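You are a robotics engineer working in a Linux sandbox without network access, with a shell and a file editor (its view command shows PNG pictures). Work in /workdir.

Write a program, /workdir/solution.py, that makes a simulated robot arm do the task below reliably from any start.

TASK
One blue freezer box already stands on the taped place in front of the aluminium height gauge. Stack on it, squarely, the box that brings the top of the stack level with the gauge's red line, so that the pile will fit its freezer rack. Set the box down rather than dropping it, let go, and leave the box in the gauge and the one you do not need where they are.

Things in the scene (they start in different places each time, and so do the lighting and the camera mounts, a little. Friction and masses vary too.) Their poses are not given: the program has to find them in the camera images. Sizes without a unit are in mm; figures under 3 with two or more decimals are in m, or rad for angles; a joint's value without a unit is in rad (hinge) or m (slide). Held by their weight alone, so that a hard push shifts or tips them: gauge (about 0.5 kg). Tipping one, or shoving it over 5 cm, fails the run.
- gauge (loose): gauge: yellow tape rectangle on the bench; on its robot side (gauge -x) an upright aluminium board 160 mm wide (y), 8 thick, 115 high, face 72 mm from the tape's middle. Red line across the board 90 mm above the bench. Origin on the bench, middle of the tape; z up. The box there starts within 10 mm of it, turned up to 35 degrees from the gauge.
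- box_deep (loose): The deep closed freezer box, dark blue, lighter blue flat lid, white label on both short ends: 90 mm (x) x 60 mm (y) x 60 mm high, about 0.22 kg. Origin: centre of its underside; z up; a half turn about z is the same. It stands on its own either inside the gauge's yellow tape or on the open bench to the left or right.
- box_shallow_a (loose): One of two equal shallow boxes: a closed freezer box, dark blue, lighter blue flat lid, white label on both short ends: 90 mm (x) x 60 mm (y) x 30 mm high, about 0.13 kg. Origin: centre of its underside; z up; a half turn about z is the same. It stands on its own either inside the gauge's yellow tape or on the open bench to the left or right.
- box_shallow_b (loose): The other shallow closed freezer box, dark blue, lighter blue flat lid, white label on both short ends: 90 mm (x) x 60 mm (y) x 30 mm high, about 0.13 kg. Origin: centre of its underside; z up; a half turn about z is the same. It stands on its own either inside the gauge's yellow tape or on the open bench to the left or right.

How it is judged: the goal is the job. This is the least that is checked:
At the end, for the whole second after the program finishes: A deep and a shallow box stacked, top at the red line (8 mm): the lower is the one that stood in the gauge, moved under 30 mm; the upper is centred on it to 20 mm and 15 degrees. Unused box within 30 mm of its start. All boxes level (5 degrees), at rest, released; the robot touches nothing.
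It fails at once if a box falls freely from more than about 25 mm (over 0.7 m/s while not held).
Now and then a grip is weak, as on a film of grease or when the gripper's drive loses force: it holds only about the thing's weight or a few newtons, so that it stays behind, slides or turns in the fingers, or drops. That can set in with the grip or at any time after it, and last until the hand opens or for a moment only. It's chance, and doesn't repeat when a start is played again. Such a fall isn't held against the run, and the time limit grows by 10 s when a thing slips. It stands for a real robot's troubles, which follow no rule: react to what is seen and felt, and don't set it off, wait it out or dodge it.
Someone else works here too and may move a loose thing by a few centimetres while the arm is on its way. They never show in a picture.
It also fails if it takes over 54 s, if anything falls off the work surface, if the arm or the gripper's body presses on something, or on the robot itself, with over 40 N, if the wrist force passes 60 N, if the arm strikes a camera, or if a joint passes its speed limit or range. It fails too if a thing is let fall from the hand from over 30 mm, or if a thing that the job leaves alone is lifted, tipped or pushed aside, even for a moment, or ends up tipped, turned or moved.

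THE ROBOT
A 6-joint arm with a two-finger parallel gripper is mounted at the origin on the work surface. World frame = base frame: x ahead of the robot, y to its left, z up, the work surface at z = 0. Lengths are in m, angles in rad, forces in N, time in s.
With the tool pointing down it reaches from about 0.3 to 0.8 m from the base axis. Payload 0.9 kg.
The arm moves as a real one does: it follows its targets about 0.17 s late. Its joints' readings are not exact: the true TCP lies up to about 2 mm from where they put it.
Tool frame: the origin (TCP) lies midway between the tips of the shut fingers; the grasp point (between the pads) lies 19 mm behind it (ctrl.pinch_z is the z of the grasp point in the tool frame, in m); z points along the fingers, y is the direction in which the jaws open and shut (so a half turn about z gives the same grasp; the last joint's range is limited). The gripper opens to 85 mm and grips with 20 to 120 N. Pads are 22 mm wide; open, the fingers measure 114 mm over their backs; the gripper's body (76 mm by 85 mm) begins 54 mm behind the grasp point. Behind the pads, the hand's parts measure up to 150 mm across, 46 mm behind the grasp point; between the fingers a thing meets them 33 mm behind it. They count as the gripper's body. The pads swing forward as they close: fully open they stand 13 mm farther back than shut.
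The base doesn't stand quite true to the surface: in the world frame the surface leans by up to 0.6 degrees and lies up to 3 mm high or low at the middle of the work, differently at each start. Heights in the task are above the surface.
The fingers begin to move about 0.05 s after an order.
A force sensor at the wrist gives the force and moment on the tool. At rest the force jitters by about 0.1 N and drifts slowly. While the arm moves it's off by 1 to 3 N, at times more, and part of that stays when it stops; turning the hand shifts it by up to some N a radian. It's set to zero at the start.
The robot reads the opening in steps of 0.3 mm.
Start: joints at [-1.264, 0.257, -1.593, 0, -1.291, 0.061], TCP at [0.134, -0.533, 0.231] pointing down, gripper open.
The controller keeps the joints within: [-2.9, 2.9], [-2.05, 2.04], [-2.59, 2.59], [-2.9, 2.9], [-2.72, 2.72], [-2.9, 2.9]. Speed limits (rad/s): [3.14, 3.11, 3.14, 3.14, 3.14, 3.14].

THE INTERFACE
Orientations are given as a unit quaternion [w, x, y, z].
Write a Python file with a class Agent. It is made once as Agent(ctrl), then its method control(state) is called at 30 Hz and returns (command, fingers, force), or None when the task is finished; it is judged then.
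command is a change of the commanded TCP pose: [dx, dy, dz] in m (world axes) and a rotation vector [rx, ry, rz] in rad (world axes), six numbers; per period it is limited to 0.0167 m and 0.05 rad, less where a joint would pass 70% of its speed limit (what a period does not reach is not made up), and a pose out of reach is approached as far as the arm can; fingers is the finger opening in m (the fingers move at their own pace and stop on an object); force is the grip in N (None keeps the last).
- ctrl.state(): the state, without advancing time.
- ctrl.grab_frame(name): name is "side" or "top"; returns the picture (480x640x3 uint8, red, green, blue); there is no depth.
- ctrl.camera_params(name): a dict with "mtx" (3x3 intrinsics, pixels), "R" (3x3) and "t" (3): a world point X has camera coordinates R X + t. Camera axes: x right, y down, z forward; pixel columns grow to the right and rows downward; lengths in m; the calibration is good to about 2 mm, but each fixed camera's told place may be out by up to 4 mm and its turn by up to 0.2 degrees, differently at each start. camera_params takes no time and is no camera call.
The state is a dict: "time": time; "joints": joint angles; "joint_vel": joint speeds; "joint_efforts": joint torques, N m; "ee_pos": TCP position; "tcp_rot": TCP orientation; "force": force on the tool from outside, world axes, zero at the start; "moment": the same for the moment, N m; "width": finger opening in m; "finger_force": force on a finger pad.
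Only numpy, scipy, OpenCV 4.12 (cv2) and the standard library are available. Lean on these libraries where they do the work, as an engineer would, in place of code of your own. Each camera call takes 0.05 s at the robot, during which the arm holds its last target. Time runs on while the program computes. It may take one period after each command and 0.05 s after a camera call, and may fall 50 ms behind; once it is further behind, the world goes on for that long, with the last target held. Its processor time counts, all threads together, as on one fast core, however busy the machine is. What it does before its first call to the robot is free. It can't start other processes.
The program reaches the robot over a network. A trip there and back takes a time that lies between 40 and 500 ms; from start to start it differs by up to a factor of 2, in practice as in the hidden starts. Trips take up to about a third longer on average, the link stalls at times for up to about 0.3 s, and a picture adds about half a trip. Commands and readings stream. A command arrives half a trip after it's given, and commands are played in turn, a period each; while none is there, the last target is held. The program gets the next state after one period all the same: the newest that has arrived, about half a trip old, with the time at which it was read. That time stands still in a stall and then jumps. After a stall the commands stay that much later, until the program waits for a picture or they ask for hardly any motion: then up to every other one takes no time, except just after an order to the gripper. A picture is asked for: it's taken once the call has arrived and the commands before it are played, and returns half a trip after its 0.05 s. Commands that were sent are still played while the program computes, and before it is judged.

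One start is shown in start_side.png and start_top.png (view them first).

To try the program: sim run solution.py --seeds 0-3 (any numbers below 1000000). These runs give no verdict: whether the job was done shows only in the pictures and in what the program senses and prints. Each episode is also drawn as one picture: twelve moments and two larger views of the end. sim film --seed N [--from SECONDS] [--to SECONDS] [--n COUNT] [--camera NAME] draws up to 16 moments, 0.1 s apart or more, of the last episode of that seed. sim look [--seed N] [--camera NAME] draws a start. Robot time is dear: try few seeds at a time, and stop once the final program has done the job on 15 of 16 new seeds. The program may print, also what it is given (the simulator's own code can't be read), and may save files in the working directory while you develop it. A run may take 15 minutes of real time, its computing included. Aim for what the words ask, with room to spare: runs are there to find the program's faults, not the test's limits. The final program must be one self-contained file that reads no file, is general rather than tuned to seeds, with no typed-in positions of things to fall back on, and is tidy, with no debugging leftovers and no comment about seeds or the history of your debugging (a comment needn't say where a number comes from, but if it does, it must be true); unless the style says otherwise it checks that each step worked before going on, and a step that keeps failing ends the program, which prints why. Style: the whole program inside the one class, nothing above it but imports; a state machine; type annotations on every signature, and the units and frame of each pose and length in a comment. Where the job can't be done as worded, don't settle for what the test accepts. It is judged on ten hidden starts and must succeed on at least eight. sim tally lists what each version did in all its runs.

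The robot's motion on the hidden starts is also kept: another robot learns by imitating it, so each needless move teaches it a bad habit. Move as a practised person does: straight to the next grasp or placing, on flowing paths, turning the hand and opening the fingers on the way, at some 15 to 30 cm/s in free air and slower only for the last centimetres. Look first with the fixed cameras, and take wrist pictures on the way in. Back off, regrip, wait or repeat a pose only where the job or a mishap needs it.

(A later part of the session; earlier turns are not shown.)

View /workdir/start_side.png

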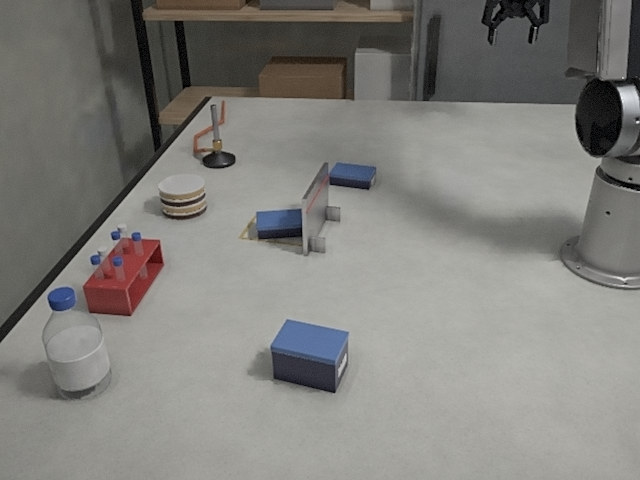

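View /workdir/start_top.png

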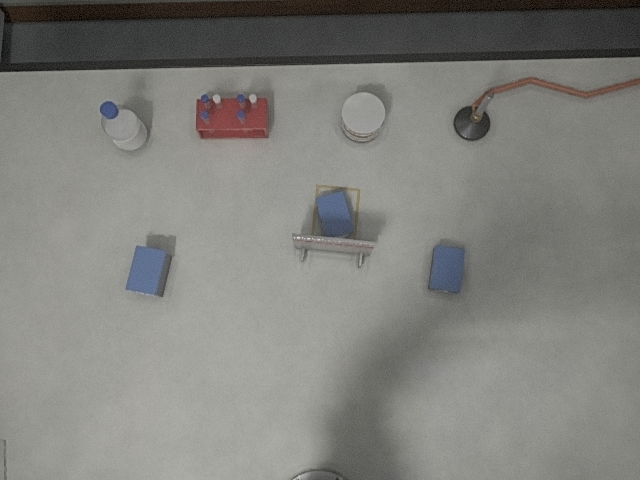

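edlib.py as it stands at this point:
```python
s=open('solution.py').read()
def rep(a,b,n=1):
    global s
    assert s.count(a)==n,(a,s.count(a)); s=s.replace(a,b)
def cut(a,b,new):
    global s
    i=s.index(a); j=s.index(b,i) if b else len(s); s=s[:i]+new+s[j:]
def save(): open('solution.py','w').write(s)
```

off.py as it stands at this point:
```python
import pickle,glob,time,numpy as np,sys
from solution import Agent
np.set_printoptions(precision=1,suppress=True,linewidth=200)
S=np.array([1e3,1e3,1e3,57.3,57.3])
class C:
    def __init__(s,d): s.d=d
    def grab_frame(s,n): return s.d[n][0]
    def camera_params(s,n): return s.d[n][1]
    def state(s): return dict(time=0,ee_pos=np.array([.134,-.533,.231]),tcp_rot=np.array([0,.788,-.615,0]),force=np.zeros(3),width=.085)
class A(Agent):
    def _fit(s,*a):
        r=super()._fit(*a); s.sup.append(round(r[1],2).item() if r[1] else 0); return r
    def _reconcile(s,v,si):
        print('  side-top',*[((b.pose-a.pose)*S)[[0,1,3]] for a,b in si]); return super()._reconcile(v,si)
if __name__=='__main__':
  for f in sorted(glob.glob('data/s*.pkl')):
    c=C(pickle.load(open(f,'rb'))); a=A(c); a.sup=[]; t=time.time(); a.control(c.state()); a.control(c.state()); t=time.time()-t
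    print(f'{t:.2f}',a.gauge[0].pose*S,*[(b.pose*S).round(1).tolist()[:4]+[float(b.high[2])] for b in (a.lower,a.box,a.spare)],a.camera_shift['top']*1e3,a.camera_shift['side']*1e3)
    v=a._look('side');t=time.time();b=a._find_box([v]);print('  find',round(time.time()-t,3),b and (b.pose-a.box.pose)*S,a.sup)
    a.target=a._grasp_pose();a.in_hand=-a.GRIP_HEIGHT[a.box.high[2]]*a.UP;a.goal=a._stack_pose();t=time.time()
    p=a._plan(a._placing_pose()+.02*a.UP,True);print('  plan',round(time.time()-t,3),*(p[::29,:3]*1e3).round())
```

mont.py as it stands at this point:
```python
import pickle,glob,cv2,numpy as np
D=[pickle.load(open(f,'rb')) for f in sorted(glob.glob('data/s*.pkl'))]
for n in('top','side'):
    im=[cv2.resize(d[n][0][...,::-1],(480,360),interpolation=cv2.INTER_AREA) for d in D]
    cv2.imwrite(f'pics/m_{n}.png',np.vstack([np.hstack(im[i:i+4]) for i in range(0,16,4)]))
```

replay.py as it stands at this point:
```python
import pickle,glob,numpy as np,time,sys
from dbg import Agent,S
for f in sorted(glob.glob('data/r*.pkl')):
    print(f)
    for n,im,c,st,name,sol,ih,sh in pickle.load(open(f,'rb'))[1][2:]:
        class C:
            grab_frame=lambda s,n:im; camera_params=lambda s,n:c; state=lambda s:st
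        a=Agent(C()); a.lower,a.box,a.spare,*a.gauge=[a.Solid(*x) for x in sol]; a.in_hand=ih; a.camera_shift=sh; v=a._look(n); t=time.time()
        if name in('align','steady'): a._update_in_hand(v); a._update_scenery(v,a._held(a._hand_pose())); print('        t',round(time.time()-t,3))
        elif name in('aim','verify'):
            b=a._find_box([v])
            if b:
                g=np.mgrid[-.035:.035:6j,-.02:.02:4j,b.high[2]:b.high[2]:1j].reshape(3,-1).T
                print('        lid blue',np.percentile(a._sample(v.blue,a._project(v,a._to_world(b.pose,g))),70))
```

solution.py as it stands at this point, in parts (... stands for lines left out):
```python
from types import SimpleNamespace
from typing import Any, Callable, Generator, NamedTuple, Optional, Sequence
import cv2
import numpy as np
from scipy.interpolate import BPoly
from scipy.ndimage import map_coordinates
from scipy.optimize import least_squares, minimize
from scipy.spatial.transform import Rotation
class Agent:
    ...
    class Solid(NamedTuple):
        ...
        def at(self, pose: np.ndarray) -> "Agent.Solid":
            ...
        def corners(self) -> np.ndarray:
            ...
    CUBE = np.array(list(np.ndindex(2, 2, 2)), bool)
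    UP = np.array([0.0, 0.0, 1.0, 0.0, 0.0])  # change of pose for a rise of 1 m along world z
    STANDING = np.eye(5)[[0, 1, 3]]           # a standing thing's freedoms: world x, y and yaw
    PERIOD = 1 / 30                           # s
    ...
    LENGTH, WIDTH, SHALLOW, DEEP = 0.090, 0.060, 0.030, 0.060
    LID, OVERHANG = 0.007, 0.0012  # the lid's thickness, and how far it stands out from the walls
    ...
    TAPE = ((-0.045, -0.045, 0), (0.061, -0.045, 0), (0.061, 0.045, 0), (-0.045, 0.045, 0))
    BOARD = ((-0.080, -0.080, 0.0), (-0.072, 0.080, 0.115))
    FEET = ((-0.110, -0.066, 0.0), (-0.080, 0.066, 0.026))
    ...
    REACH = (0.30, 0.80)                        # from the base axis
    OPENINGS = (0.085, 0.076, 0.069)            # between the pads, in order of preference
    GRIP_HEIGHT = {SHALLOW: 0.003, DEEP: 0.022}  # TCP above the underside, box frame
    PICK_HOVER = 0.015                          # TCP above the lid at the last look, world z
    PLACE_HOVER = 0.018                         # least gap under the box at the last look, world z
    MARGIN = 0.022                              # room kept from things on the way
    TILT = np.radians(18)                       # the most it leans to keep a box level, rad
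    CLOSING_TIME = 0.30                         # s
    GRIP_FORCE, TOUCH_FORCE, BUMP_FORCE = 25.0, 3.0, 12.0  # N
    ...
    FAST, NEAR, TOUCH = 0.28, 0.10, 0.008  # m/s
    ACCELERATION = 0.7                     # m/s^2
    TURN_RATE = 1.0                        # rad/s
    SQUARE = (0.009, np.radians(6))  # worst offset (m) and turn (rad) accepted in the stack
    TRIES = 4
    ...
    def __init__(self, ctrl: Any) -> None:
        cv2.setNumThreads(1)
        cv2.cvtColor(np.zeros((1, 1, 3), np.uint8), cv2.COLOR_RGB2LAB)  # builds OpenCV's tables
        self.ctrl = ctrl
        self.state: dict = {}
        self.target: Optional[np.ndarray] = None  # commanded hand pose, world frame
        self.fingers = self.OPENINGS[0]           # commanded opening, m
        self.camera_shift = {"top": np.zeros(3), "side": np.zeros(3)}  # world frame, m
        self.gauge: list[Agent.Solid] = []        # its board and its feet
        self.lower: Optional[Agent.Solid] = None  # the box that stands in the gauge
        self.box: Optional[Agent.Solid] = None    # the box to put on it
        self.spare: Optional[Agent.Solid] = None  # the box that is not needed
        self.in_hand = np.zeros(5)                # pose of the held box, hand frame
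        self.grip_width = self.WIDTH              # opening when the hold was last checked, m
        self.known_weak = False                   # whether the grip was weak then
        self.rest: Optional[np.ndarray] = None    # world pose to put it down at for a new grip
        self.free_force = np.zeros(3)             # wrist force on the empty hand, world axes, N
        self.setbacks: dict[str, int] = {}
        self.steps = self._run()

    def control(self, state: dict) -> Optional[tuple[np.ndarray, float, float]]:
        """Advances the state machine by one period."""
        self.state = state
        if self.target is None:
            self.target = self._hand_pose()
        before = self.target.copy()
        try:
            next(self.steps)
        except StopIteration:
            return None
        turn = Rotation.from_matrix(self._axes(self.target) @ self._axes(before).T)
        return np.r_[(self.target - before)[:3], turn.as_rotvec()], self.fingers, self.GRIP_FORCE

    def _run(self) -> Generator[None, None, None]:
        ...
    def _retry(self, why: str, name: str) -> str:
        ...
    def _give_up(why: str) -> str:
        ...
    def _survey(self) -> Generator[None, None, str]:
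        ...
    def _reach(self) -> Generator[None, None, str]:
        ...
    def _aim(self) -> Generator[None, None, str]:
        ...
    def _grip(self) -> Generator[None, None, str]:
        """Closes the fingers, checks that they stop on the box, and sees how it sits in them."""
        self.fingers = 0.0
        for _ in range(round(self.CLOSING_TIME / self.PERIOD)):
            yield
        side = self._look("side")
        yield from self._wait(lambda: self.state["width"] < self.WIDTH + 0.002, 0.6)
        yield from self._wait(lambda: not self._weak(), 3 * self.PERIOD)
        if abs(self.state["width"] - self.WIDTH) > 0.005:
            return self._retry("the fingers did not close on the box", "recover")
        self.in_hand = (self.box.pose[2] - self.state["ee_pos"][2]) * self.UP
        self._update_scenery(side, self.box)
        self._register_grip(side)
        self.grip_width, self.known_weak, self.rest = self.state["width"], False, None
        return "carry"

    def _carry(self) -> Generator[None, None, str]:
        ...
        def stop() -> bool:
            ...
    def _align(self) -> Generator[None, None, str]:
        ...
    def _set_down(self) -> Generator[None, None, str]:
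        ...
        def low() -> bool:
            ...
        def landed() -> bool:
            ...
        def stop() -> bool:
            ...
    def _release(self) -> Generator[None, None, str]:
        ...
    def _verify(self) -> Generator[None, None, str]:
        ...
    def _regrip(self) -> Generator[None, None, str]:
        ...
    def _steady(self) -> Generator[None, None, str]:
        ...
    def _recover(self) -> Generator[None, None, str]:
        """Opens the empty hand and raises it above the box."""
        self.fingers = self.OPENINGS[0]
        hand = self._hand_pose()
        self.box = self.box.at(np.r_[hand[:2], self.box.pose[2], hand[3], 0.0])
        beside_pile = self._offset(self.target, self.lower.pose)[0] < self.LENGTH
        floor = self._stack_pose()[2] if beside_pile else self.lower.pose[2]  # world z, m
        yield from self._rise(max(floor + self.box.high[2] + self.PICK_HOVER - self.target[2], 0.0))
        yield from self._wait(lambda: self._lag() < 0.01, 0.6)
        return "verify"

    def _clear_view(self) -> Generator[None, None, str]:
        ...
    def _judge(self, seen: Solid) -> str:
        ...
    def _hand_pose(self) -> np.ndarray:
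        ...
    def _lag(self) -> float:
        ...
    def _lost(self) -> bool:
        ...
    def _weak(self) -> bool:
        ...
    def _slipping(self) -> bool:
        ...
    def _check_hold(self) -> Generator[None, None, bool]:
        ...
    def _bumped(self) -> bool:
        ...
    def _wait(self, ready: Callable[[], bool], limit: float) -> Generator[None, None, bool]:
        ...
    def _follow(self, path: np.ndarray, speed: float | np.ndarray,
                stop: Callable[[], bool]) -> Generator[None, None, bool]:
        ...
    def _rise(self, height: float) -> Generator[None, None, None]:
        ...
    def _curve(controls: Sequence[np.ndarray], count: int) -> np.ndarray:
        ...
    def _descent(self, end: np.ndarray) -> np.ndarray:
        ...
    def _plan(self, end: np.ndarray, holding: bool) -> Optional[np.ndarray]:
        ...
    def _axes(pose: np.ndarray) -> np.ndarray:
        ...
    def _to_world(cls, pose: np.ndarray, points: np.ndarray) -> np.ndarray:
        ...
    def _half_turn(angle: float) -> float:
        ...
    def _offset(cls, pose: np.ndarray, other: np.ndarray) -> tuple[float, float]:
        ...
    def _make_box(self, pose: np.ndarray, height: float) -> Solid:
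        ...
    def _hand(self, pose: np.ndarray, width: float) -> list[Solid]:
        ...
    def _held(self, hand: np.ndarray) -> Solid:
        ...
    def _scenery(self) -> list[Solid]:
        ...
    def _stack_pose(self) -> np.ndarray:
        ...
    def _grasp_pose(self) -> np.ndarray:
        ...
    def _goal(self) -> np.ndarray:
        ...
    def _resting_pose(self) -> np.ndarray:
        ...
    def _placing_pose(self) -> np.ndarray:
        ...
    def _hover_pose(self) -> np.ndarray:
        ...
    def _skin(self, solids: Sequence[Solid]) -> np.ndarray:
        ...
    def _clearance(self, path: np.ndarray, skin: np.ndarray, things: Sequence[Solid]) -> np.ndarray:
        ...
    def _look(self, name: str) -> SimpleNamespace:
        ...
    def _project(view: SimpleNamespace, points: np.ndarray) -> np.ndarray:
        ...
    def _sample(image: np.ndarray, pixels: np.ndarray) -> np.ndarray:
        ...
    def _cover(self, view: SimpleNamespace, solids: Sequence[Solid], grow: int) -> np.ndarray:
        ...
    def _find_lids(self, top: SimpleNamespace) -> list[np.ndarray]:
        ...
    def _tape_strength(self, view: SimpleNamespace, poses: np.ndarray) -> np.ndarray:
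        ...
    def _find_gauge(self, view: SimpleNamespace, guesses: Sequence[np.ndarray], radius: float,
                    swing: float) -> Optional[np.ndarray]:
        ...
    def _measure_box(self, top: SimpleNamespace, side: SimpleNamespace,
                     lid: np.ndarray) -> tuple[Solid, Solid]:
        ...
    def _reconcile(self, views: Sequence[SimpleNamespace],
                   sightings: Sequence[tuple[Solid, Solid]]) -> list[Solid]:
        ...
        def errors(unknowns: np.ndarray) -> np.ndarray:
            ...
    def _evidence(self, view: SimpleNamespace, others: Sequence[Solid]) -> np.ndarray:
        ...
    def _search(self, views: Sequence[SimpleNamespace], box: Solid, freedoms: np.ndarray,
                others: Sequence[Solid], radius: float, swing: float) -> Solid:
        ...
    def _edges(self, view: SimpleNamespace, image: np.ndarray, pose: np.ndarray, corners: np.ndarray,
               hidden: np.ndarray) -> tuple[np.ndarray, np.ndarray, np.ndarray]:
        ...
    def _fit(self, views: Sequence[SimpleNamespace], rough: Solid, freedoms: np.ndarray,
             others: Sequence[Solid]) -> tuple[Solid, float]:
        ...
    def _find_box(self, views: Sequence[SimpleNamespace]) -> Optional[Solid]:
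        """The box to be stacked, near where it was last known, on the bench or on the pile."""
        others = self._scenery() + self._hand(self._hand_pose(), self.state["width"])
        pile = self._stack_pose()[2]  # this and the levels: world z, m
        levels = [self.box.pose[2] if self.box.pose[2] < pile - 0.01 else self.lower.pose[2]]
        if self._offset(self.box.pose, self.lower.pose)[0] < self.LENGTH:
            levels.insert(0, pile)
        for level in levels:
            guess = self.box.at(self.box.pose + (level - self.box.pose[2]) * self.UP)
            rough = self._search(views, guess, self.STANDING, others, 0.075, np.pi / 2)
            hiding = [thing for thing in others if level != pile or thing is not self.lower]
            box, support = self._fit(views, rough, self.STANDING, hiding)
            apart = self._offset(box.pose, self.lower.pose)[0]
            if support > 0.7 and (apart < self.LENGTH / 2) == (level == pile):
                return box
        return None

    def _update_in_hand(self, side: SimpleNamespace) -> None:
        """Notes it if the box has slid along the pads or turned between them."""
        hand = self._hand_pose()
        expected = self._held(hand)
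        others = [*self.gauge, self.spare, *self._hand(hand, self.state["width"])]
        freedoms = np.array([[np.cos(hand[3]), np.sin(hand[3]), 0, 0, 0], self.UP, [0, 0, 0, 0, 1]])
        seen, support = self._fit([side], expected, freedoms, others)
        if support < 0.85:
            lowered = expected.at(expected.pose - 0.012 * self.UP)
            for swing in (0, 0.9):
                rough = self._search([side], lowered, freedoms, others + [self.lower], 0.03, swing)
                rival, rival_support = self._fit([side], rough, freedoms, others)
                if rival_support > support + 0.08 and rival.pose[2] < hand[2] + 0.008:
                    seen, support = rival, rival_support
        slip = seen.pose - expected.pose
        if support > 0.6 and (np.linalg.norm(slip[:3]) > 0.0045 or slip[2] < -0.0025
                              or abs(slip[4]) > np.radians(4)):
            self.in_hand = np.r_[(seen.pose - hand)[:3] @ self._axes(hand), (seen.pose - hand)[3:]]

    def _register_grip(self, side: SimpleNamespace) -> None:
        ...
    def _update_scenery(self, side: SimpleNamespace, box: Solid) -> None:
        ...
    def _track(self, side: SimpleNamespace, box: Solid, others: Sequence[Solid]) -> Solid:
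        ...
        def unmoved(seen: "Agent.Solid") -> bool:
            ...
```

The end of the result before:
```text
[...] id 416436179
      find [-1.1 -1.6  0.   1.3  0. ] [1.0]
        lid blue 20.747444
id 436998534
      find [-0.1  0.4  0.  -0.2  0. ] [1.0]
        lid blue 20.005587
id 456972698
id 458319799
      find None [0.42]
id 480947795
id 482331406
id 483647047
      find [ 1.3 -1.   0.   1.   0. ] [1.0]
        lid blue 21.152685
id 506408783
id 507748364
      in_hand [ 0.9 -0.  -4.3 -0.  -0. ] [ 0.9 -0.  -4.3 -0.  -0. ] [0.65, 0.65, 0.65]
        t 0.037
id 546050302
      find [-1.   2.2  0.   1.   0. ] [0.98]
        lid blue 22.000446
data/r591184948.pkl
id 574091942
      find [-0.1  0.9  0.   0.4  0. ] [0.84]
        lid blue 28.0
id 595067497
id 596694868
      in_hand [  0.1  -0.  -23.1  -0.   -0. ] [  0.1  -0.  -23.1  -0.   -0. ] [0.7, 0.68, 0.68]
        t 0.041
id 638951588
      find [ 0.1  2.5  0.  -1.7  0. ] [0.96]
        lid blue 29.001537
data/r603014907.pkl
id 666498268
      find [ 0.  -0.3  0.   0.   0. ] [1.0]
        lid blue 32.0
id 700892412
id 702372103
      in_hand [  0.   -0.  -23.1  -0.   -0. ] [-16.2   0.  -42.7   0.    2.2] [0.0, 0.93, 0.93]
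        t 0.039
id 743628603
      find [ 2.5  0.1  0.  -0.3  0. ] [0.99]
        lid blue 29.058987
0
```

```bash
cd /workdir; python3 - <<'E'
from edlib import *
rep("if support > 0.6 and (np.linalg.norm(slip[:3]) > 0.0045 or slip[2] < -0.0025\n","if support > 0.55 and (np.linalg.norm(slip[:3]) > 0.0045 or slip[2] < -0.0025\n ")
rep("""            if support > 0.7 and (apart < self.LENGTH / 2) == (level == pile):
                return box
        return None
""",'''            clear = support > 0.9 or (support > 0.7 and self._lid_up(views[-1], box, hiding))
            if clear and (apart < self.LENGTH / 2) == (level == pile):
                return box
        return None

    def _lid_up(self, side: SimpleNamespace, box: Solid, others: Sequence[Solid]) -> bool:
        """Whether the box's top is bluer than its walls, as the lid is."""
        top = box._replace(low=np.r_[box.low[:2], box.high[2] - self.LID])
        shown = self._cover(side, [box], 0) > self._cover(side, others, 1)
        lid = self._cover(side, [top], 0) > 0
        upper, walls = side.blue[shown & lid], side.blue[shown & ~lid]
        return min(upper.size, walls.size) > 0 and np.median(upper) > 1.3 * np.median(walls)
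''')
save()
E
cat > lu.py <<'E'
from off import *
for f in sorted(glob.glob('data/s*.pkl')):
    c=C(pickle.load(open(f,'rb'))); a=Agent(c); a.control(c.state()); a.control(c.state()); v=a._look('side')
    print(*[int(a._lid_up(v,b,a.gauge)) for b in (a.lower,a.box,a.spare)],end=' | ')
E
python3 lu.py; echo; cat solution.py dbg_tail.py > dbg.py; sim run dbg.py --seeds 4,6,7,8,9,10,12,13 | grep -v -e survey -e drawn
```

```text
1 1 1 | 1 1 1 | 1 1 1 | 1 1 1 | 1 1 1 | 1 1 1 | 1 1 1 | 1 1 1 | 1 1 1 | 1 1 1 | 1 1 1 | 1 1 1 | 1 1 1 | 1 1 1 | 1 1 1 | 1 1 1 | 
seed 4: ran (11.93 s, 0.05 s of it while the program computed)
  peaks (forces smoothed over 0.04 s; joint_speed as a share of its limit): {'wrist_N': 17.73, 'joint_speed': 0.26}
  printed:
    id 683229593
      0.63 reach [ 133.8 -533.2  230.7  -75.9    0.1] w 85.3 F [ 0. -0.  0.]
      3.23 aim [ 507.  -289.9   45.    -0.9    0. ] w 85.0 F [ 1.4  0.2 -0.5]
          find [ 1.4 -0.5  0.   1.9  0. ] [1.0]
      4.18 grip [ 507.  -289.9    3.    -0.9    0. ] w 85.0 F [ 1.  -1.1  0. ]
      5.03 carry [ 507.  -289.9    3.    -0.9    0. ] w 59.5 F [-1.3 -0.2 12. ]
      6.90 align [593.3  -0.2  87.4 -24.3   0. ] w 59.5 F [ 1.4  0.8 -0.9]
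          in_hand [ 1.4 -0.  -4.  -0.  -0. ] [ 1.4 -0.  -4.  -0.  -0. ] [0.68, 0.67, 0.67]
      7.65 set_down [593.3  -0.2  87.4 -24.3   0. ] w 59.5 F [ 0.5 -0.1 -1.4]
      9.06 release [593.3  -0.2  59.1 -24.3   0. ] w 59.5 F [-1.1  0.5  4.3]
      10.03 verify [593.3  -0.2 129.4 -24.3   0. ] w 85.0 F [-0.3 -0.8 -0.7]
          find [-1.   1.2  0.   1.   0. ] [0.98]
    stacked: 1.5 mm off centre, turned 1.0 degrees
    done at 10.4 s
seed 6: ran (13.82 s)
  peaks (forces smoothed over 0.04 s; joint_speed as a share of its limit): {'wrist_N': 19.97, 'joint_speed': 0.23}
  printed:
    id 769139445
      0.68 reach [ 133.8 -533.2  230.7  -75.9    0.1] w 85.3 F [-0.   0.  -0.1]
      4.64 aim [534.7 283.1  75.4  -8.9   0. ] w 85.0 F [-0.5  0.1  0.3]
          find [ 0.2  0.   0.  -0.6  0. ] [0.99]
      5.91 grip [534.7 283.1  22.4  -8.9   0. ] w 85.0 F [-0.9 -0.   0.2]
      6.62 carry [534.7 283.1  22.4  -8.9   0. ] w 59.7 F [-1.5  0.   8.4]
      8.42 align [558.8 -19.2  88.3   7.9   0. ] w 59.7 F [-0.9  0.1 -1.7]
          in_hand [ -0.1  -0.  -23.2  -0.   -0. ] [ -0.1  -0.  -23.2  -0.   -0. ] [1.0]
      9.21 set_down [558.8 -19.2  88.3   7.9   0. ] w 59.7 F [-0.9 -0.4 -2.1]
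      10.71 release [558.8 -19.2  49.    7.9   0. ] w 59.7 F [-1.6 -0.2  3.3]
      11.74 verify [558.8 -19.2 130.3   7.9   0. ] w 85.0 F [-0.4 -0.2 -0.2]
          find [ 0.5 -0.6  0.   0.1  0. ] [1.0]
    stacked: 0.8 mm off centre, turned 0.1 degrees
    done at 12.2 s
seed 7: ran (11.79 s)
  peaks (forces smoothed over 0.04 s; joint_speed as a share of its limit): {'wrist_N': 19.24, 'joint_speed': 0.16}
  printed:
    id 826193935
      0.64 reach [ 133.8 -533.2  230.7  -75.9    0.1] w 85.3 F [0.1 0.1 0. ]
      3.14 aim [ 489.  -316.2   73.     0.1    0. ] w 85.0 F [ 0.6  0.  -0.2]
          find [0.4 0.5 0.  0.6 0. ] [1.0]
      4.21 grip [ 489.  -316.2   20.     0.1    0. ] w 85.0 F [-0.8 -0.5 -0.3]
      4.87 carry [ 489.  -316.2   20.     0.1    0. ] w 59.7 F [-2.4 -0.1 12.3]
      6.90 align [562.5  53.2  88.6   0.6   0. ] w 59.7 F [-0.6  0.8 -2.1]
          in_hand [  0.4  -0.  -23.2  -0.   -0. ] [  0.4  -0.  -23.2  -0.   -0. ] [0.95]
      7.60 set_down [562.5  53.2  88.6   0.6   0. ] w 59.7 F [-0.4  0.4 -2.1]
      8.93 release [561.4  53.4  50.7   0.6   0. ] w 59.7 F [-2.5  1.   6.9]
      9.90 verify [561.4  53.4 130.6   0.6   0. ] w 85.0 F [ 0.2 -0.3 -0.2]
          find [-0.5  0.6  0.  -0.9  0. ] [1.0]
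    stacked: 0.8 mm off centre, turned 0.9 degrees
    done at 10.3 s
seed 8: ran (13.59 s)
  peaks (forces smoothed over 0.04 s; joint_speed as a share of its limit): {'wrist_N': 22.59, 'joint_speed': 0.2}
  printed:
    id 709710322
      0.67 reach [ 133.8 -533.2  230.7  -75.9    0.1] w 85.3 F [0.1 0.1 0. ]
      4.80 aim [471.9 306.4  75.1   6.    0. ] w 85.0 F [ 1.6  0.6 -0.5]
          find [-0.1 -0.5  0.   0.3  0. ] [0.98]
      6.07 grip [471.9 306.4  22.1   6.    0. ] w 85.0 F [ 0.5 -0.2 -0.2]
      6.72 carry [471.9 306.4  22.1   6.    0. ] w 59.7 F [0.6 0.7 9.7]
      8.37 align [536.4  57.5  88.   -2.4   0. ] w 59.7 F [ 1.  -0.  -2.7]
          in_hand [ -0.1  -0.  -23.2  -0.   -0. ] [ -0.1  -0.  -23.2  -0.   -0. ] [0.92]
      9.07 set_down [536.4  57.5  88.   -2.4   0. ] w 59.7 F [ 1.2  0.3 -2.1]
      10.50 release [536.4  57.5  49.3  -2.4   0. ] w 59.7 F [-1.   0.6  8. ]
      11.50 verify [536.4  57.5 130.   -2.4   0. ] w 85.0 F [ 1.3  0.1 -1. ]
          find [ 0.1 -0.6  0.   0.4  0. ] [0.97]
    stacked: 0.6 mm off centre, turned 0.4 degrees
    done at 12.1 s
seed 9: ran (12.04 s)
  peaks (forces smoothed over 0.04 s; joint_speed as a share of its limit): {'wrist_N': 13.84, 'joint_speed': 0.14}
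  printed:
    id 300237227
      0.50 reach [ 133.8 -533.2  230.8  -75.9    0.1] w 85.3 F [ 0.  -0.2  0. ]
      3.14 aim [ 465.3 -283.2   44.3    7.8    0. ] w 85.0 F [-0.2  0.7  0.2]
          find [ 0.8 -0.9  0.   0.9  0. ] [0.9]
      4.03 grip [ 465.3 -283.2    2.3    7.8    0. ] w 85.0 F [-0.3  0.8  0.1]
      4.61 carry [ 465.3 -283.2    2.3    7.8    0. ] w 59.5 F [ 1.4 -0.1  2.2]
    4.7 s: the grip is too weak to lift the box
      4.69 regrip [ 465.3 -283.2    5.9    7.8    0. ] w 59.7 F [-0.3  0.4 -0.7]
      4.99 grip [ 465.3 -283.2    2.3    7.8    0. ] w 68.7 F [-0.4  0.5 -0. ]
      5.60 carry [ 465.3 -283.2    2.3    7.8    0. ] w 59.5 F [ 0.8 -0.2 10.7]
      7.53 align [592.6 -20.3  86.1  21.8   0. ] w 59.5 F [-0.7  0.3 -2.4]
          in_hand [ 0.6 -0.  -3.9 -0.  -0. ] [ 0.6 -0.  -3.9 -0.  -0. ] [0.72, 0.72, 0.72]
      8.07 set_down [592.6 -20.3  86.1  21.8   0. ] w 59.5 F [-0.4  0.4 -1.5]
      9.37 release [592.6 -20.3  58.2  21.8   0. ] w 59.5 F [-0.4  1.1  2. ]
      10.28 verify [592.6 -20.3 128.1  21.8   0. ] w 85.0 F [-0.2 -0.1  0. ]
          find [-0.6 -1.2  0.   1.6  0. ] [0.96]
    stacked: 1.3 mm off centre, turned 1.6 degrees
    done at 10.6 s
seed 10: ran (13.02 s)
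  peaks (forces smoothed over 0.04 s; joint_speed as a share of its limit): {'wrist_N': 13.32, 'joint_speed': 0.22}
  printed:
    id 556209180
      0.48 reach [ 133.8 -533.2  230.7  -75.9    0.1] w 85.3 F [0.1 0.1 0.1]
      4.62 aim [508.  341.4  76.6  -2.3   0. ] w 85.0 F [ 0.8 -1.  -0.4]
          find [-0.2  0.1  0.   0.9  0. ] [0.9]
      5.71 grip [508.  341.4  23.6  -2.3   0. ] w 85.0 F [ 0.7 -0.4 -0.2]
      6.40 carry [508.  341.4  23.6  -2.3   0. ] w 59.7 F [-0.5 -0.6  7.7]
      8.53 align [599.7 -40.9  86.6  11.3   0. ] w 59.7 F [-0.  -1.1 -1.8]
          in_hand [ -0.2  -0.  -23.   -0.   -0. ] [ -0.2  -0.  -23.   -0.   -0. ] [0.94]
      9.08 set_down [599.7 -40.9  86.6  11.3   0. ] w 59.7 F [ 0.3 -0.5 -1.6]
      10.32 release [596.3 -40.2  49.3  11.3   0. ] w 59.7 F [-0.6 -0.1  3.7]
      11.24 verify [596.3 -40.2 128.6  11.3   0. ] w 85.0 F [ 0.7 -0.5  0.4]
          find [ 0.9 -1.5  0.   0.4  0. ] [1.0]
    stacked: 1.8 mm off centre, turned 0.4 degrees
    done at 11.6 s
seed 12: ran (11.48 s)
  peaks (forces smoothed over 0.04 s; joint_speed as a share of its limit): {'wrist_N': 19.8, 'joint_speed': 0.25}
  printed:
    id 365870939
      0.57 reach [ 133.8 -533.2  230.7  -75.9    0.1] w 85.3 F [-0.1  0.  -0.1]
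      3.07 aim [ 473.3 -324.1   47.6    0.9    0. ] w 85.0 F [-0.7 -0.4  0.3]
          find [ 1.5 -1.2  0.   0.1  0. ] [0.98]
      4.09 grip [ 473.3 -324.1    5.6    0.9    0. ] w 85.0 F [-0.2  0.5  0.6]
      4.75 carry [ 473.3 -324.1    5.6    0.9    0. ] w 59.5 F [-1.  -0.1 13.8]
      6.85 align [525.5  51.6  88.3 -21.4   0. ] w 59.5 F [ 0.1  1.1 -0.8]
          in_hand [ 1.1 -0.  -4.3 -0.  -0. ] [ 1.1 -0.  -4.3 -0.  -0. ] [0.93]
      7.52 set_down [525.5  51.6  88.3 -21.4   0. ] w 59.5 F [-0.  -0.2 -1.3]
      8.70 release [523.6  52.   61.7 -21.4   0. ] w 59.5 F [-1.6  0.8  3.5]
      9.64 verify [523.6  52.  130.3 -21.4   0. ] w 85.0 F [ 0.4 -0.1  0.4]
          find [-0.8  2.1  0.  -0.7  0. ] [0.94]
    stacked: 2.2 mm off centre, turned 0.7 degrees
    done at 10.0 s
seed 13: ran (10.85 s)
  peaks (forces smoothed over 0.04 s; joint_speed as a share of its limit): {'wrist_N': 13.71, 'joint_speed': 0.23}
  printed:
    id 999867572
      0.47 reach [ 133.8 -533.2  230.7  -75.9    0.1] w 85.3 F [ 0. -0. -0.]
      2.92 aim [ 470.2 -313.7   44.6   -2.4    0. ] w 85.0 F [ 0.4 -0.3 -0. ]
          find [ 0.3 -0.8  0.   1.1  0. ] [0.83]
      3.75 grip [ 470.2 -313.7    2.6   -2.4    0. ] w 85.0 F [-0.4  0.5  0.5]
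      4.32 carry [ 470.2 -313.7    2.6   -2.4    0. ] w 59.5 F [-0.6  0.  13.3]
      6.40 align [591.6  47.   88.1 -21.1   0. ] w 59.5 F [ 1.6  0.4 -0.5]
          in_hand [-0.  -0.  -4.3 -0.  -0. ] [-0.  -0.  -4.3 -0.  -0. ] [0.79, 0.79, 0.35]
      6.99 set_down [591.6  47.   88.1 -21.1   0. ] w 59.5 F [ 0.2 -0.4 -1.5]
      8.27 release [583.6  48.1  61.1 -21.1   0. ] w 59.5 F [-1.3  0.1  6.1]
      9.13 verify [583.6  48.1 130.1 -21.1   0. ] w 85.0 F [ 0.2 -1.2  0.8]
          find [-0.4  2.1  0.   0.9  0. ] [0.98]
    stacked: 2.1 mm off centre, turned 0.9 degrees
    done at 9.4 s
8 run
```

```bash
cd /workdir; cat > inj_tail.py <<'E'

B2=Agent
class Agent(B2):
    did=False; n=0; over=False
    def control(s,st):
        if MODE=='move':
            if s.name=='carry' and not s.over: s.over=True
        if s.name=='carry': s.n+=1
        if MODE=='weak' and s.n>22 and not s.over:
            st=dict(st,finger_force=5.)
            if s.name=='release': s.over=True
        return super().control(st)
    def _weak(s):
        return super()._weak() or (MODE=='weak' and s.n>22 and not s.over)
    def _reconcile(s,v,si):
        r=super()._reconcile(v,si)
        if MODE=='move': r=[b.at(b.pose+[.025,-.03,0,.3,0]) if abs(b.pose[1])>.15 else b for b in r]
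        return r
    def _register_grip(s,v):
        super()._register_grip(v)
        if MODE=='move':
            d=np.array([.015,.025,0,0,0]); s.lower=s.lower.at(s.lower.pose+d); s.gauge=[g.at(g.pose+d) for g in s.gauge]
    def tamper(s,r):
        if MODE=='drop' and N<=s.n<N+4 and s.name=='carry': return r[0],.066,r[2]
        return r
E
for m in move:20:0 weak:21:0 drop:22:13; do IFS=: read M SD N <<<$m; (cat dbg.py; echo "MODE='$M';N=$N"; cat inj_tail.py) > inj.py; sim run inj.py --seeds $SD | grep -v survey; done
```

```text
seed 20: ran (15.02 s)
  peaks (forces smoothed over 0.04 s; joint_speed as a share of its limit): {'wrist_N': 17.05, 'joint_speed': 0.25}
  printed:
    id 449792444
      0.53 reach [ 133.8 -533.2  230.7  -75.9    0.1] w 85.3 F [ 0.  -0.1 -0. ]
      4.79 aim [562.5 274.7  73.4  32.    0. ] w 85.0 F [-0.2 -0.9  0.2]
          find [-24.8  29.8   0.  -17.4   0. ] [1.0]
    5.2 s: the box has been moved
      5.22 reach [562.5 274.7  73.4  32.    0. ] w 85.0 F [-0.6 -1.2  0.2]
      5.98 aim [537.7 304.5  73.4  14.6   0. ] w 85.0 F [-1.1 -1.1  0.8]
          find [ 0.1 -0.5  0.  -0.3  0. ] [0.99]
      6.97 grip [537.7 304.5  20.4  14.6   0. ] w 85.0 F [-1.2 -1.6  0.3]
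          TRACK MOVED [-24.8  28.7   0.  -17.4   0. ] [0.63, 0.92]
      7.57 carry [537.7 304.5  20.4  14.6   0. ] w 59.7 F [-1.6 -0.1 10. ]
    8.3 s: the grip gave way
      8.29 steady [539.  242.4  92.   13.2   0. ] w 59.5 F [-0.4 -0.3 -1.3]
          in_hand [ -0.   -0.  -23.2  -0.   -0. ] [  1.5   0.  -27.6   0.   -1.1] [0.98]
          TRACK MOVED [-15.3 -24.8   0.   -0.6   0. ] [0.0, 0.9]
      8.88 carry [539.  242.4  92.   13.2   0. ] w 59.5 F [-0.7 -0.9 -1.5]
      10.41 align [541.6  -9.3  88.3   7.5   1.1] w 59.5 F [-1.1 -2.7 -0.3]
          in_hand [  1.5   0.  -27.6   0.   -1.1] [  1.5   0.  -27.6   0.   -1.1] [0.98]
      11.03 set_down [541.6  -9.3  88.3   7.5   1.1] w 59.5 F [-0.5 -1.  -1.5]
      12.32 release [527.8  -9.6  55.1   7.5   1.1] w 59.5 F [-2.4 -0.5  3.8]
      13.27 verify [527.8  -9.6 130.3   7.5   1.1] w 85.0 F [-0.4 -0.9  1.2]
          find [ 0.5 -0.9  0.   0.8  0. ] [0.95]
    stacked: 1.0 mm off centre, turned 0.8 degrees
    done at 13.6 s
seed 20 drawn, picture: /workdir/pics/film_34_20.png
1 run
seed 21: ran (18.4 s)
  peaks (forces smoothed over 0.04 s; joint_speed as a share of its limit): {'wrist_N': 14.6, 'joint_speed': 0.14}
  printed:
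    id 321572635
      0.51 reach [ 133.8 -533.2  230.7  -75.9    0.1] w 85.3 F [ 0. -0.  0.]
      2.98 aim [ 569.5 -327.4   74.8  -25.2    0. ] w 85.0 F [-0.4  0.6 -0.2]
          find [ 0.3  0.1  0.  -1.6  0. ] [0.94]
      3.98 grip [ 569.5 -327.4   21.8  -25.2    0. ] w 85.0 F [-0.1  0.4  1.2]
      4.59 carry [ 569.5 -327.4   21.8  -25.2    0. ] w 59.7 F [-1.   0.2 11. ]
    5.5 s: the grip gave way
      5.46 steady [ 574.  -232.2   95.5  -16.6    0. ] w 59.7 F [ 0.1  0.9 -0.4]
          in_hand [  1.2  -0.  -23.3  -0.   -0. ] [  1.2  -0.  -23.3  -0.   -0. ] [1.0]
      6.09 carry [ 574.  -232.2   95.5  -16.6    0. ] w 59.7 F [-0.2  0.1 -1.8]
      6.59 align [ 572.9 -231.9   57.8  -16.6    0. ] w 59.7 F [ 0.8  1.  -0.8]
          in_hand [  1.2  -0.  -23.3  -0.   -0. ] [  1.2  -0.  -23.3  -0.   -0. ] [1.0]
      7.12 set_down [ 572.9 -231.9   57.8  -16.6    0. ] w 59.7 F [-0.1 -0.  -1.7]
      8.39 release [ 572.9 -231.9   20.4  -16.6    0. ] w 59.7 F [-0.2  0.1  1.4]
      9.43 verify [ 572.9 -231.9   99.8  -16.6    0. ] w 85.0 F [ 0.2  0.3 -0.6]
          find [-0.2  4.1  0.   1.5  0. ] [0.98]
      9.83 reach [ 572.9 -231.9   99.8  -16.6    0. ] w 85.0 F [-0.   0.1 -0. ]
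      10.28 aim [ 573.8 -228.    74.8  -15.1    0. ] w 85.0 F [-0.4  0.1  0.8]
          find [ 0.1 -0.3  0.  -0.4  0. ] [0.96]
      11.27 grip [ 573.8 -228.    21.8  -15.1    0. ] w 85.0 F [ 0.1 -0.3 -0.4]
      11.88 carry [ 573.8 -228.    21.8  -15.1    0. ] w 59.7 F [-1.   0.1 11.5]
      13.50 align [585.7  18.   87.9   5.3   0. ] w 59.7 F [-0.1  0.8 -2.1]
          in_hand [  1.1  -0.  -23.2  -0.   -0. ] [  1.1  -0.  -23.2  -0.   -0. ] [0.93]
      14.11 set_down [585.7  18.   87.9   5.3   0. ] w 59.7 F [-0.  -0.1 -1.7]
      15.64 release [579.5  19.5  48.5   5.3   0. ] w 59.7 F [-0.2  0.1  2.3]
      16.61 verify [579.5  19.5 129.9   5.3   0. ] w 85.0 F [-0.1 -0.1  0.2]
          find [-0.1  1.7  0.   0.2  0. ] [1.0]
    stacked: 1.7 mm off centre, turned 0.2 degrees
    done at 16.9 s
seed 21 drawn, picture: /workdir/pics/film_35_21.png
1 run
seed 22: ran (16.81 s)
  peaks (forces smoothed over 0.04 s; joint_speed as a share of its limit): {'wrist_N': 16.24, 'joint_speed': 0.2}
  printed:
    id 815265516
      0.48 reach [ 133.8 -533.2  230.7  -75.9    0.1] w 85.3 F [ 0.1  0.  -0. ]
      4.66 aim [464.9 313.   75.   14.7   0. ] w 85.0 F [0.4 0.6 0.1]
          find [-0.1 -0.1  0.   0.4  0. ] [0.9]
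      5.85 grip [464.9 313.   22.   14.7   0. ] w 85.0 F [ 0.4 -0.4  0.3]
      6.58 carry [464.9 313.   22.   14.7   0. ] w 59.7 F [-1.1  0.1  9.6]
    7.3 s: the grip gave way
      7.35 steady [487.8 244.3  90.2   8.9   0. ] w 66.1 F [-0.5 -0.  -0.4]
    7.7 s: the box slipped out of the fingers
      7.72 recover [487.8 244.3  90.2   8.9   0. ] w 12.8 F [ 0.3 -0.2  0.2]
      7.76 verify [487.8 244.3  90.2   8.9   0. ] w 6.4 F [0.2 0.2 0. ]
          find [-20.9  67.9   0.    5.2   0. ] [0.91]
      8.06 reach [487.8 244.3  90.2   8.9   0. ] w 19.4 F [0.1 0.1 0.1]
      8.87 aim [468.1 313.9  75.   14.2   0. ] w 85.0 F [0.8 0.5 1.1]
          find [ 0.1 -0.5  0.   0.4  0. ] [0.89]
      9.85 grip [468.1 313.9  22.   14.2   0. ] w 85.0 F [-0.2 -0.4  0.7]
      10.43 carry [468.1 313.9  22.   14.2   0. ] w 59.7 F [ 0.  -0.7 10. ]
      12.43 align [538.4 -32.3  86.9 -12.7   0. ] w 59.5 F [-0.4 -0.5 -1.9]
          in_hand [ -0.3  -0.  -23.2  -0.   -0. ] [ -0.3  -0.  -23.2  -0.   -0. ] [1.0]
      12.99 set_down [538.4 -32.3  86.9 -12.7   0. ] w 59.5 F [ 0.1  0.1 -2.1]
      14.12 release [535.2 -32.6  50.6 -12.7   0. ] w 59.5 F [-1.5  0.4  4.2]
      15.06 verify [535.2 -32.6 128.9 -12.7   0. ] w 85.0 F [0.1 0.4 0. ]
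          find [ 0.8 -0.5  0.   1.4  0. ] [0.97]
    stacked: 0.9 mm off centre, turned 1.4 degrees
    done at 15.4 s
seed 22 drawn, picture: /workdir/pics/film_36_22.png
1 run
```

```bash
cd /workdir; python3 - <<'E'
from edlib import *
rep("""        before = self.target.copy()
""","""        if state["finger_force"] > 1 and not self._lost():
            self.last_touch = np.array(state["ee_pos"])
        before = self.target.copy()
""")
rep("        self.free_force = np.zeros(3) ","        self.last_touch = np.zeros(3)             # TCP when the pads last felt the box, world, m\n        self.free_force = np.zeros(3) ")
rep("""        self.box = self.box.at(np.r_[hand[:2], self.box.pose[2], hand[3], 0.0])
""","""        if self._lost() and self._offset(np.r_[self.last_touch, 0], hand)[0] < 0.2:
            fallen = (self.last_touch[:2] + hand[:2]) / 2  # world frame, m
            self.box = self.box.at(np.r_[fallen, self.box.pose[2], hand[3], 0.0])
""")
rep("self._offset(np.r_[self.last_touch, 0], hand)[0] < 0.2","self.last_touch is not None")
rep("self.last_touch = np.zeros(3)             # TCP when the pads last felt the box, world, m","self.last_touch: Optional[np.ndarray] = None  # TCP when the box was last felt, world, m")
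rep("""        self.fingers = 0.0
""","""        self.fingers, self.last_touch = 0.0, None
""")
rep("others, 0.075, np.pi / 2","others, 0.09, np.pi / 2")
save()
E
cat solution.py dbg_tail.py > dbg.py
cat > g.py <<'E'
import pickle,glob,numpy as np
from solution import Agent
from dbg import S
rng=np.random.default_rng(0)
for f in sorted(glob.glob('data/r*.pkl')):
    pics=pickle.load(open(f,'rb'))[1][2:]
    for n,im,c,st,name,sol,ih,sh in pics:
        if name not in('grip','align'): continue
        class C:
            grab_frame=lambda s,n:im; camera_params=lambda s,n:c; state=lambda s:st
        a=Agent(C()); a.lower,a.box,a.spare,*a.gauge=[a.Solid(*x) for x in sol]; a.camera_shift=sh; v=a._look(n)
        g0=a.gauge[0].pose; t=rng.uniform(0,6.3); g1=g0+[.03*np.cos(t),.03*np.sin(t),0,0,0]
        g=a._find_gauge(v,[g1],.048,.25); print(f[6:9],name,None if g is None else ((g-g0)*S)[[0,1,3]],a._tape_strength(v,np.array([g0,g1]+[g]*(g is not None))))
E
python3 g.py
cat >> inj_tail.py <<'E'
    def _grasp_pose(s):
        p=super()._grasp_pose()
        if MODE=='tilt' and s.n==0: p[4]=np.radians(N); p[0]-=.02*np.sin(p[4])
        return p
E
for m in tilt:13:-12 tilt:7:27; do IFS=: read M SD N <<<$m; (cat dbg.py; echo "MODE='$M';N=$N"; cat inj_tail.py) > inj.py; sim run inj.py --seeds $SD | grep -v survey; done
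```

```text
003 align [-4.5 -1.6  0.4] [3.6 0.  4.4]
004 align [ 0.8 -0.5  0.1] [5.5 0.5 5.6]
005 align [-2.  -3.   1.4] [8.1 2.9 8.7]
300 grip [-1.6  2.5  1.7] [6.  1.2 6.4]
300 grip [-1.7  3.   0.8] [5.9 0.7 6.5]
300 align [-1.6  2.8  1.1] [6.  0.5 6.5]
321 grip [-4.4 -1.3  2.5] [3.9 0.  5.1]
321 align [-4.4 -1.4  2.7] [3.9 0.8 5.1]
321 grip [-4.3 -1.6  2.2] [4.  0.  5.1]
321 align [-4.7 -1.5  2.3] [3.9 1.9 5. ]
365 grip [ 1.  -2.2  1.8] [4.6 0.3 4.7]
365 align [ 1.  -1.2  2.6] [4.6 0.6 4.6]
373 grip [ 5.1 -0.5  2.3] [3.1 0.4 4.6]
373 align [ 5.  -0.2  2.1] [2.9 0.1 4.2]
449 grip None [1.3 0. ]
449 align [-12.9 -25.4  -1.3] [0.4 0.2 6. ]
556 grip [ 0.3 -1.1  3.9] [4.  0.4 4.2]
556 align [0.1 1.5 1.8] [4.3 0.  4.5]
572 grip [-3.1 -3.5  1.4] [7.5 3.6 8.7]
572 align [-2.9 -3.5  1.2] [7.7 0.7 8.7]
580 grip [1.7 0.8 1.7] [4.3 0.5 4.5]
580 align [1.7 0.7 1.1] [4.2 0.  4.3]
580 align [1.8 0.2 1.4] [4.3 0.1 4.5]
580 grip [1.5 0.1 2.1] [4.3 0.  4.4]
580 grip [1.3 0.2 2. ] [4.3 0.  4.5]
580 align [1.2 0.6 1.9] [4.2 0.6 4.3]
591 grip [-1.5 -0.3 -1.2] [7.9 2.5 8. ]
591 align [-0.6 -0.2 -1.3] [7.8 2.1 7.9]
603 grip [ 3.  -2.6  2.3] [5.8 0.1 7.1]
603 align [ 2.2 -2.5  2.9] [6.3 0.  7.5]
683 grip [1.6 0.7 1.8] [4.3 0.5 4.5]
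683 align [1.3 0.6 2.3] [4.2 0.6 4.3]
709 grip [-2.6 -2.1  0.6] [4.9 0.7 5.8]
709 align [-2.8 -1.6  0.7] [5.1 0.4 5.9]
769 grip None [0.9 1.2]
769 align [ 0.9 -1.4  1.9] [6.1 0.4 6.3]
815 grip [0.1 0.2 1.8] [5.3 0.7 5.4]
815 grip [-0.1  0.4  1.8] [5.2 0.4 5.4]
815 align [-0.3  0.9  1.6] [5.5 0.3 5.6]
826 grip [ 3.  -3.3  1.5] [6.  0.5 7. ]
826 align [ 2.8 -3.3  1.5] [6.1 0.  7. ]
999 grip [-2.  -2.6  2. ] [5.8 0.6 6.4]
999 align [-2.1 -2.5  2.1] [5.9 0.  6.4]
seed 13: ran (10.31 s)
  peaks (forces smoothed over 0.04 s; joint_speed as a share of its limit): {'wrist_N': 15.57, 'joint_speed': 0.29}
  printed:
    id 398111074
      0.47 reach [ 133.8 -533.2  230.7  -75.9    0.1] w 85.3 F [ 0. -0. -0.]
      2.97 aim [ 474.3 -313.7   44.6   -2.4  -12. ] w 85.0 F [0.9 0.1 0.1]
          find [ 0.3 -0.9  0.   1.2  0. ] [0.8]
      3.78 grip [ 474.3 -313.7    2.6   -2.4  -12. ] w 85.0 F [ 0.6 -0.2  0.5]
      4.34 carry [ 474.3 -313.7    2.6   -2.4  -12. ] w 59.5 F [-2.7  0.6 12.7]
      6.47 align [596.2  46.6  88.1 -21.1   0. ] w 59.5 F [ 0.7  0.3 -2.1]
          in_hand [-4.9 -0.  -4.3 -0.  -0. ] [-0.2  0.   2.4  0.  -0.2] [0.82, 0.78, 0.67]
      7.12 set_down [596.2  46.6  88.1 -21.1   0. ] w 59.5 F [ 0.3 -0.4 -1.6]
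      7.75 release [583.8  49.4  60.2 -21.1   0.2] w 59.5 F [-2.  -1.7 11.4]
      8.57 verify [583.8  49.4 130.1 -21.1   0.2] w 85.0 F [ 0.2  0.1 -0.5]
          find [0.1 4.2 0.  1.4 0. ] [0.98]
    stacked: 4.2 mm off centre, turned 1.4 degrees
    done at 8.9 s
seed 13 drawn, picture: /workdir/pics/film_37_13.png
1 run
seed 7: ran (22.68 s)
  peaks (forces smoothed over 0.04 s; joint_speed as a share of its limit): {'wrist_N': 17.37, 'joint_speed': 0.29}
  printed:
    id 002396113
      0.64 reach [ 133.8 -533.2  230.7  -75.9    0.1] w 85.3 F [0.1 0.1 0. ]
      3.17 aim [ 479.9 -316.2   73.     0.1   27. ] w 85.0 F [ 0.6 -0.3  0.1]
          find [0.4 0.6 0.  1.  0. ] [1.0]
      4.26 grip [ 479.9 -316.2   20.     0.1   27. ] w 85.0 F [-0.4  0.3 -0.3]
      4.89 carry [ 479.9 -316.2   20.     0.1   27. ] w 59.7 F [0.9 0.4 6.9]
      7.01 align [543.9  51.9  88.6   0.6   0. ] w 59.7 F [-0.5  0.9 -2. ]
          in_hand [ 19.   -0.  -23.2  -0.   -0. ] [ 17.5  -0.  -17.7   0.  -28.9] [0.88]
    7.7 s: the box has turned in the fingers and needs a new grip
      7.72 carry [543.9  51.9  88.6   0.6   0. ] w 59.7 F [ 0.3  0.  -2.1]
      9.01 align [512.3 -86.4  69.1   0.5  18. ] w 59.7 F [ 0.6  0.3 -1.9]
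          in_hand [ 17.5  -0.  -17.7   0.  -28.9] [ 17.5  -0.  -17.7   0.  -28.9] [0.93]
      9.75 set_down [512.3 -86.4  69.1   0.5  18. ] w 59.7 F [-0.3  0.3 -2.1]
    11.9 s: went all the way down without feeling the box land
      11.92 release [512.3 -86.4  19.8   0.5  18. ] w 59.7 F [ 0.2  0.2 -0.9]
      13.08 verify [512.3 -86.4  98.    0.5  18. ] w 85.0 F [-0.3 -0.  -0.2]
          find [-5.  -2.4  0.   0.4  0. ] [0.99]
      13.68 reach [512.3 -86.4  98.    0.5  18. ] w 85.0 F [-0.3 -0.1  0. ]
      14.42 aim [518.5 -88.6  73.    1.    0. ] w 85.0 F [-0.3  0.4 -0.2]
          find [-0.  -0.   0.   0.1  0. ] [1.0]
      15.48 grip [518.5 -88.6  20.    1.    0. ] w 85.0 F [-0.6  0.6 -0.3]
      16.18 carry [518.5 -88.6  20.    1.    0. ] w 59.7 F [-1.4  1.3 11.4]
      17.55 align [562.6  55.2  88.6   0.6   0. ] w 59.7 F [-0.2  1.1 -2.5]
          in_hand [  0.2  -0.  -23.1  -0.   -0. ] [  0.2  -0.  -23.1  -0.   -0. ] [0.89]
      18.24 set_down [562.6  55.2  88.6   0.6   0. ] w 59.7 F [-0.6  0.2 -2.1]
      19.77 release [561.6  55.3  49.    0.6   0. ] w 59.7 F [-1.4  0.2  1.8]
      20.77 verify [561.6  55.3 130.6   0.6   0. ] w 85.0 F [-0.3  0.1  0.5]
          find [-0.3  2.3  0.  -0.4  0. ] [0.97]
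    stacked: 2.3 mm off centre, turned 0.4 degrees
    done at 21.2 s
seed 7 drawn, picture: /workdir/pics/film_38_7.png
1 run
```

```bash
cd /workdir; cat > ih.py <<'E'
import pickle,glob,numpy as np,cv2
from solution import Agent
from dbg import S
out=[]
for n,im,c,st,name,sol,ih,sh in pickle.load(open('data/r398111074.pkl','rb'))[1][2:]:
    if name!='align': continue
    class C:
        grab_frame=lambda s,n:im; camera_params=lambda s,n:c; state=lambda s:st
    a=Agent(C()); a.lower,a.box,a.spare,*a.gauge=[a.Solid(*x) for x in sol]; a.camera_shift=sh; a.in_hand=ih; v=a._look(n)
    hand=a._hand_pose(); e=a._held(hand); others=[*a.gauge,a.spare,*a._hand(hand,st['width'])]
    fr=np.array([[np.cos(hand[3]), np.sin(hand[3]), 0, 0, 0], a.UP, [0, 0, 0, 0, 1]])
    for p in (0,.2,-.2):
        b,s=a._fit([v],e.at(e.pose+p*fr[2]),fr,others); print((b.pose-e.pose)*S,s,(a._evidence(v,others+[a.lower])*a._cover(v,[b],0)).sum())
        u=a._project(v,e.pose[:3]).astype(int)-55
        x=im[...,::-1].copy(); x[a._cover(v,others,3)>0,2]=170
        cr=cv2.resize(x[u[1]:u[1]+110,u[0]:u[0]+110],None,fx=5,fy=5,interpolation=2)
        cv2.polylines(cr,[cv2.convexHull(((a._project(v,b.corners())-u+.5)*5).astype(np.int32))],True,(0,255,0)); out.append(cr)
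cv2.imwrite('pics/ov.png',np.hstack(out))
E
python3 ih.py
```

View /workdir/pics/ov.png

```text
[ 4.4 -1.7  6.7  0.  -0.2] 0.8166666666666667 434.56665
[ 0.9 -0.3 -0.1  0.  11.6] 0.6721311475409836 463.46667
[-10.    3.9  18.2   0.  -61.1] 0.4 261.6667
```

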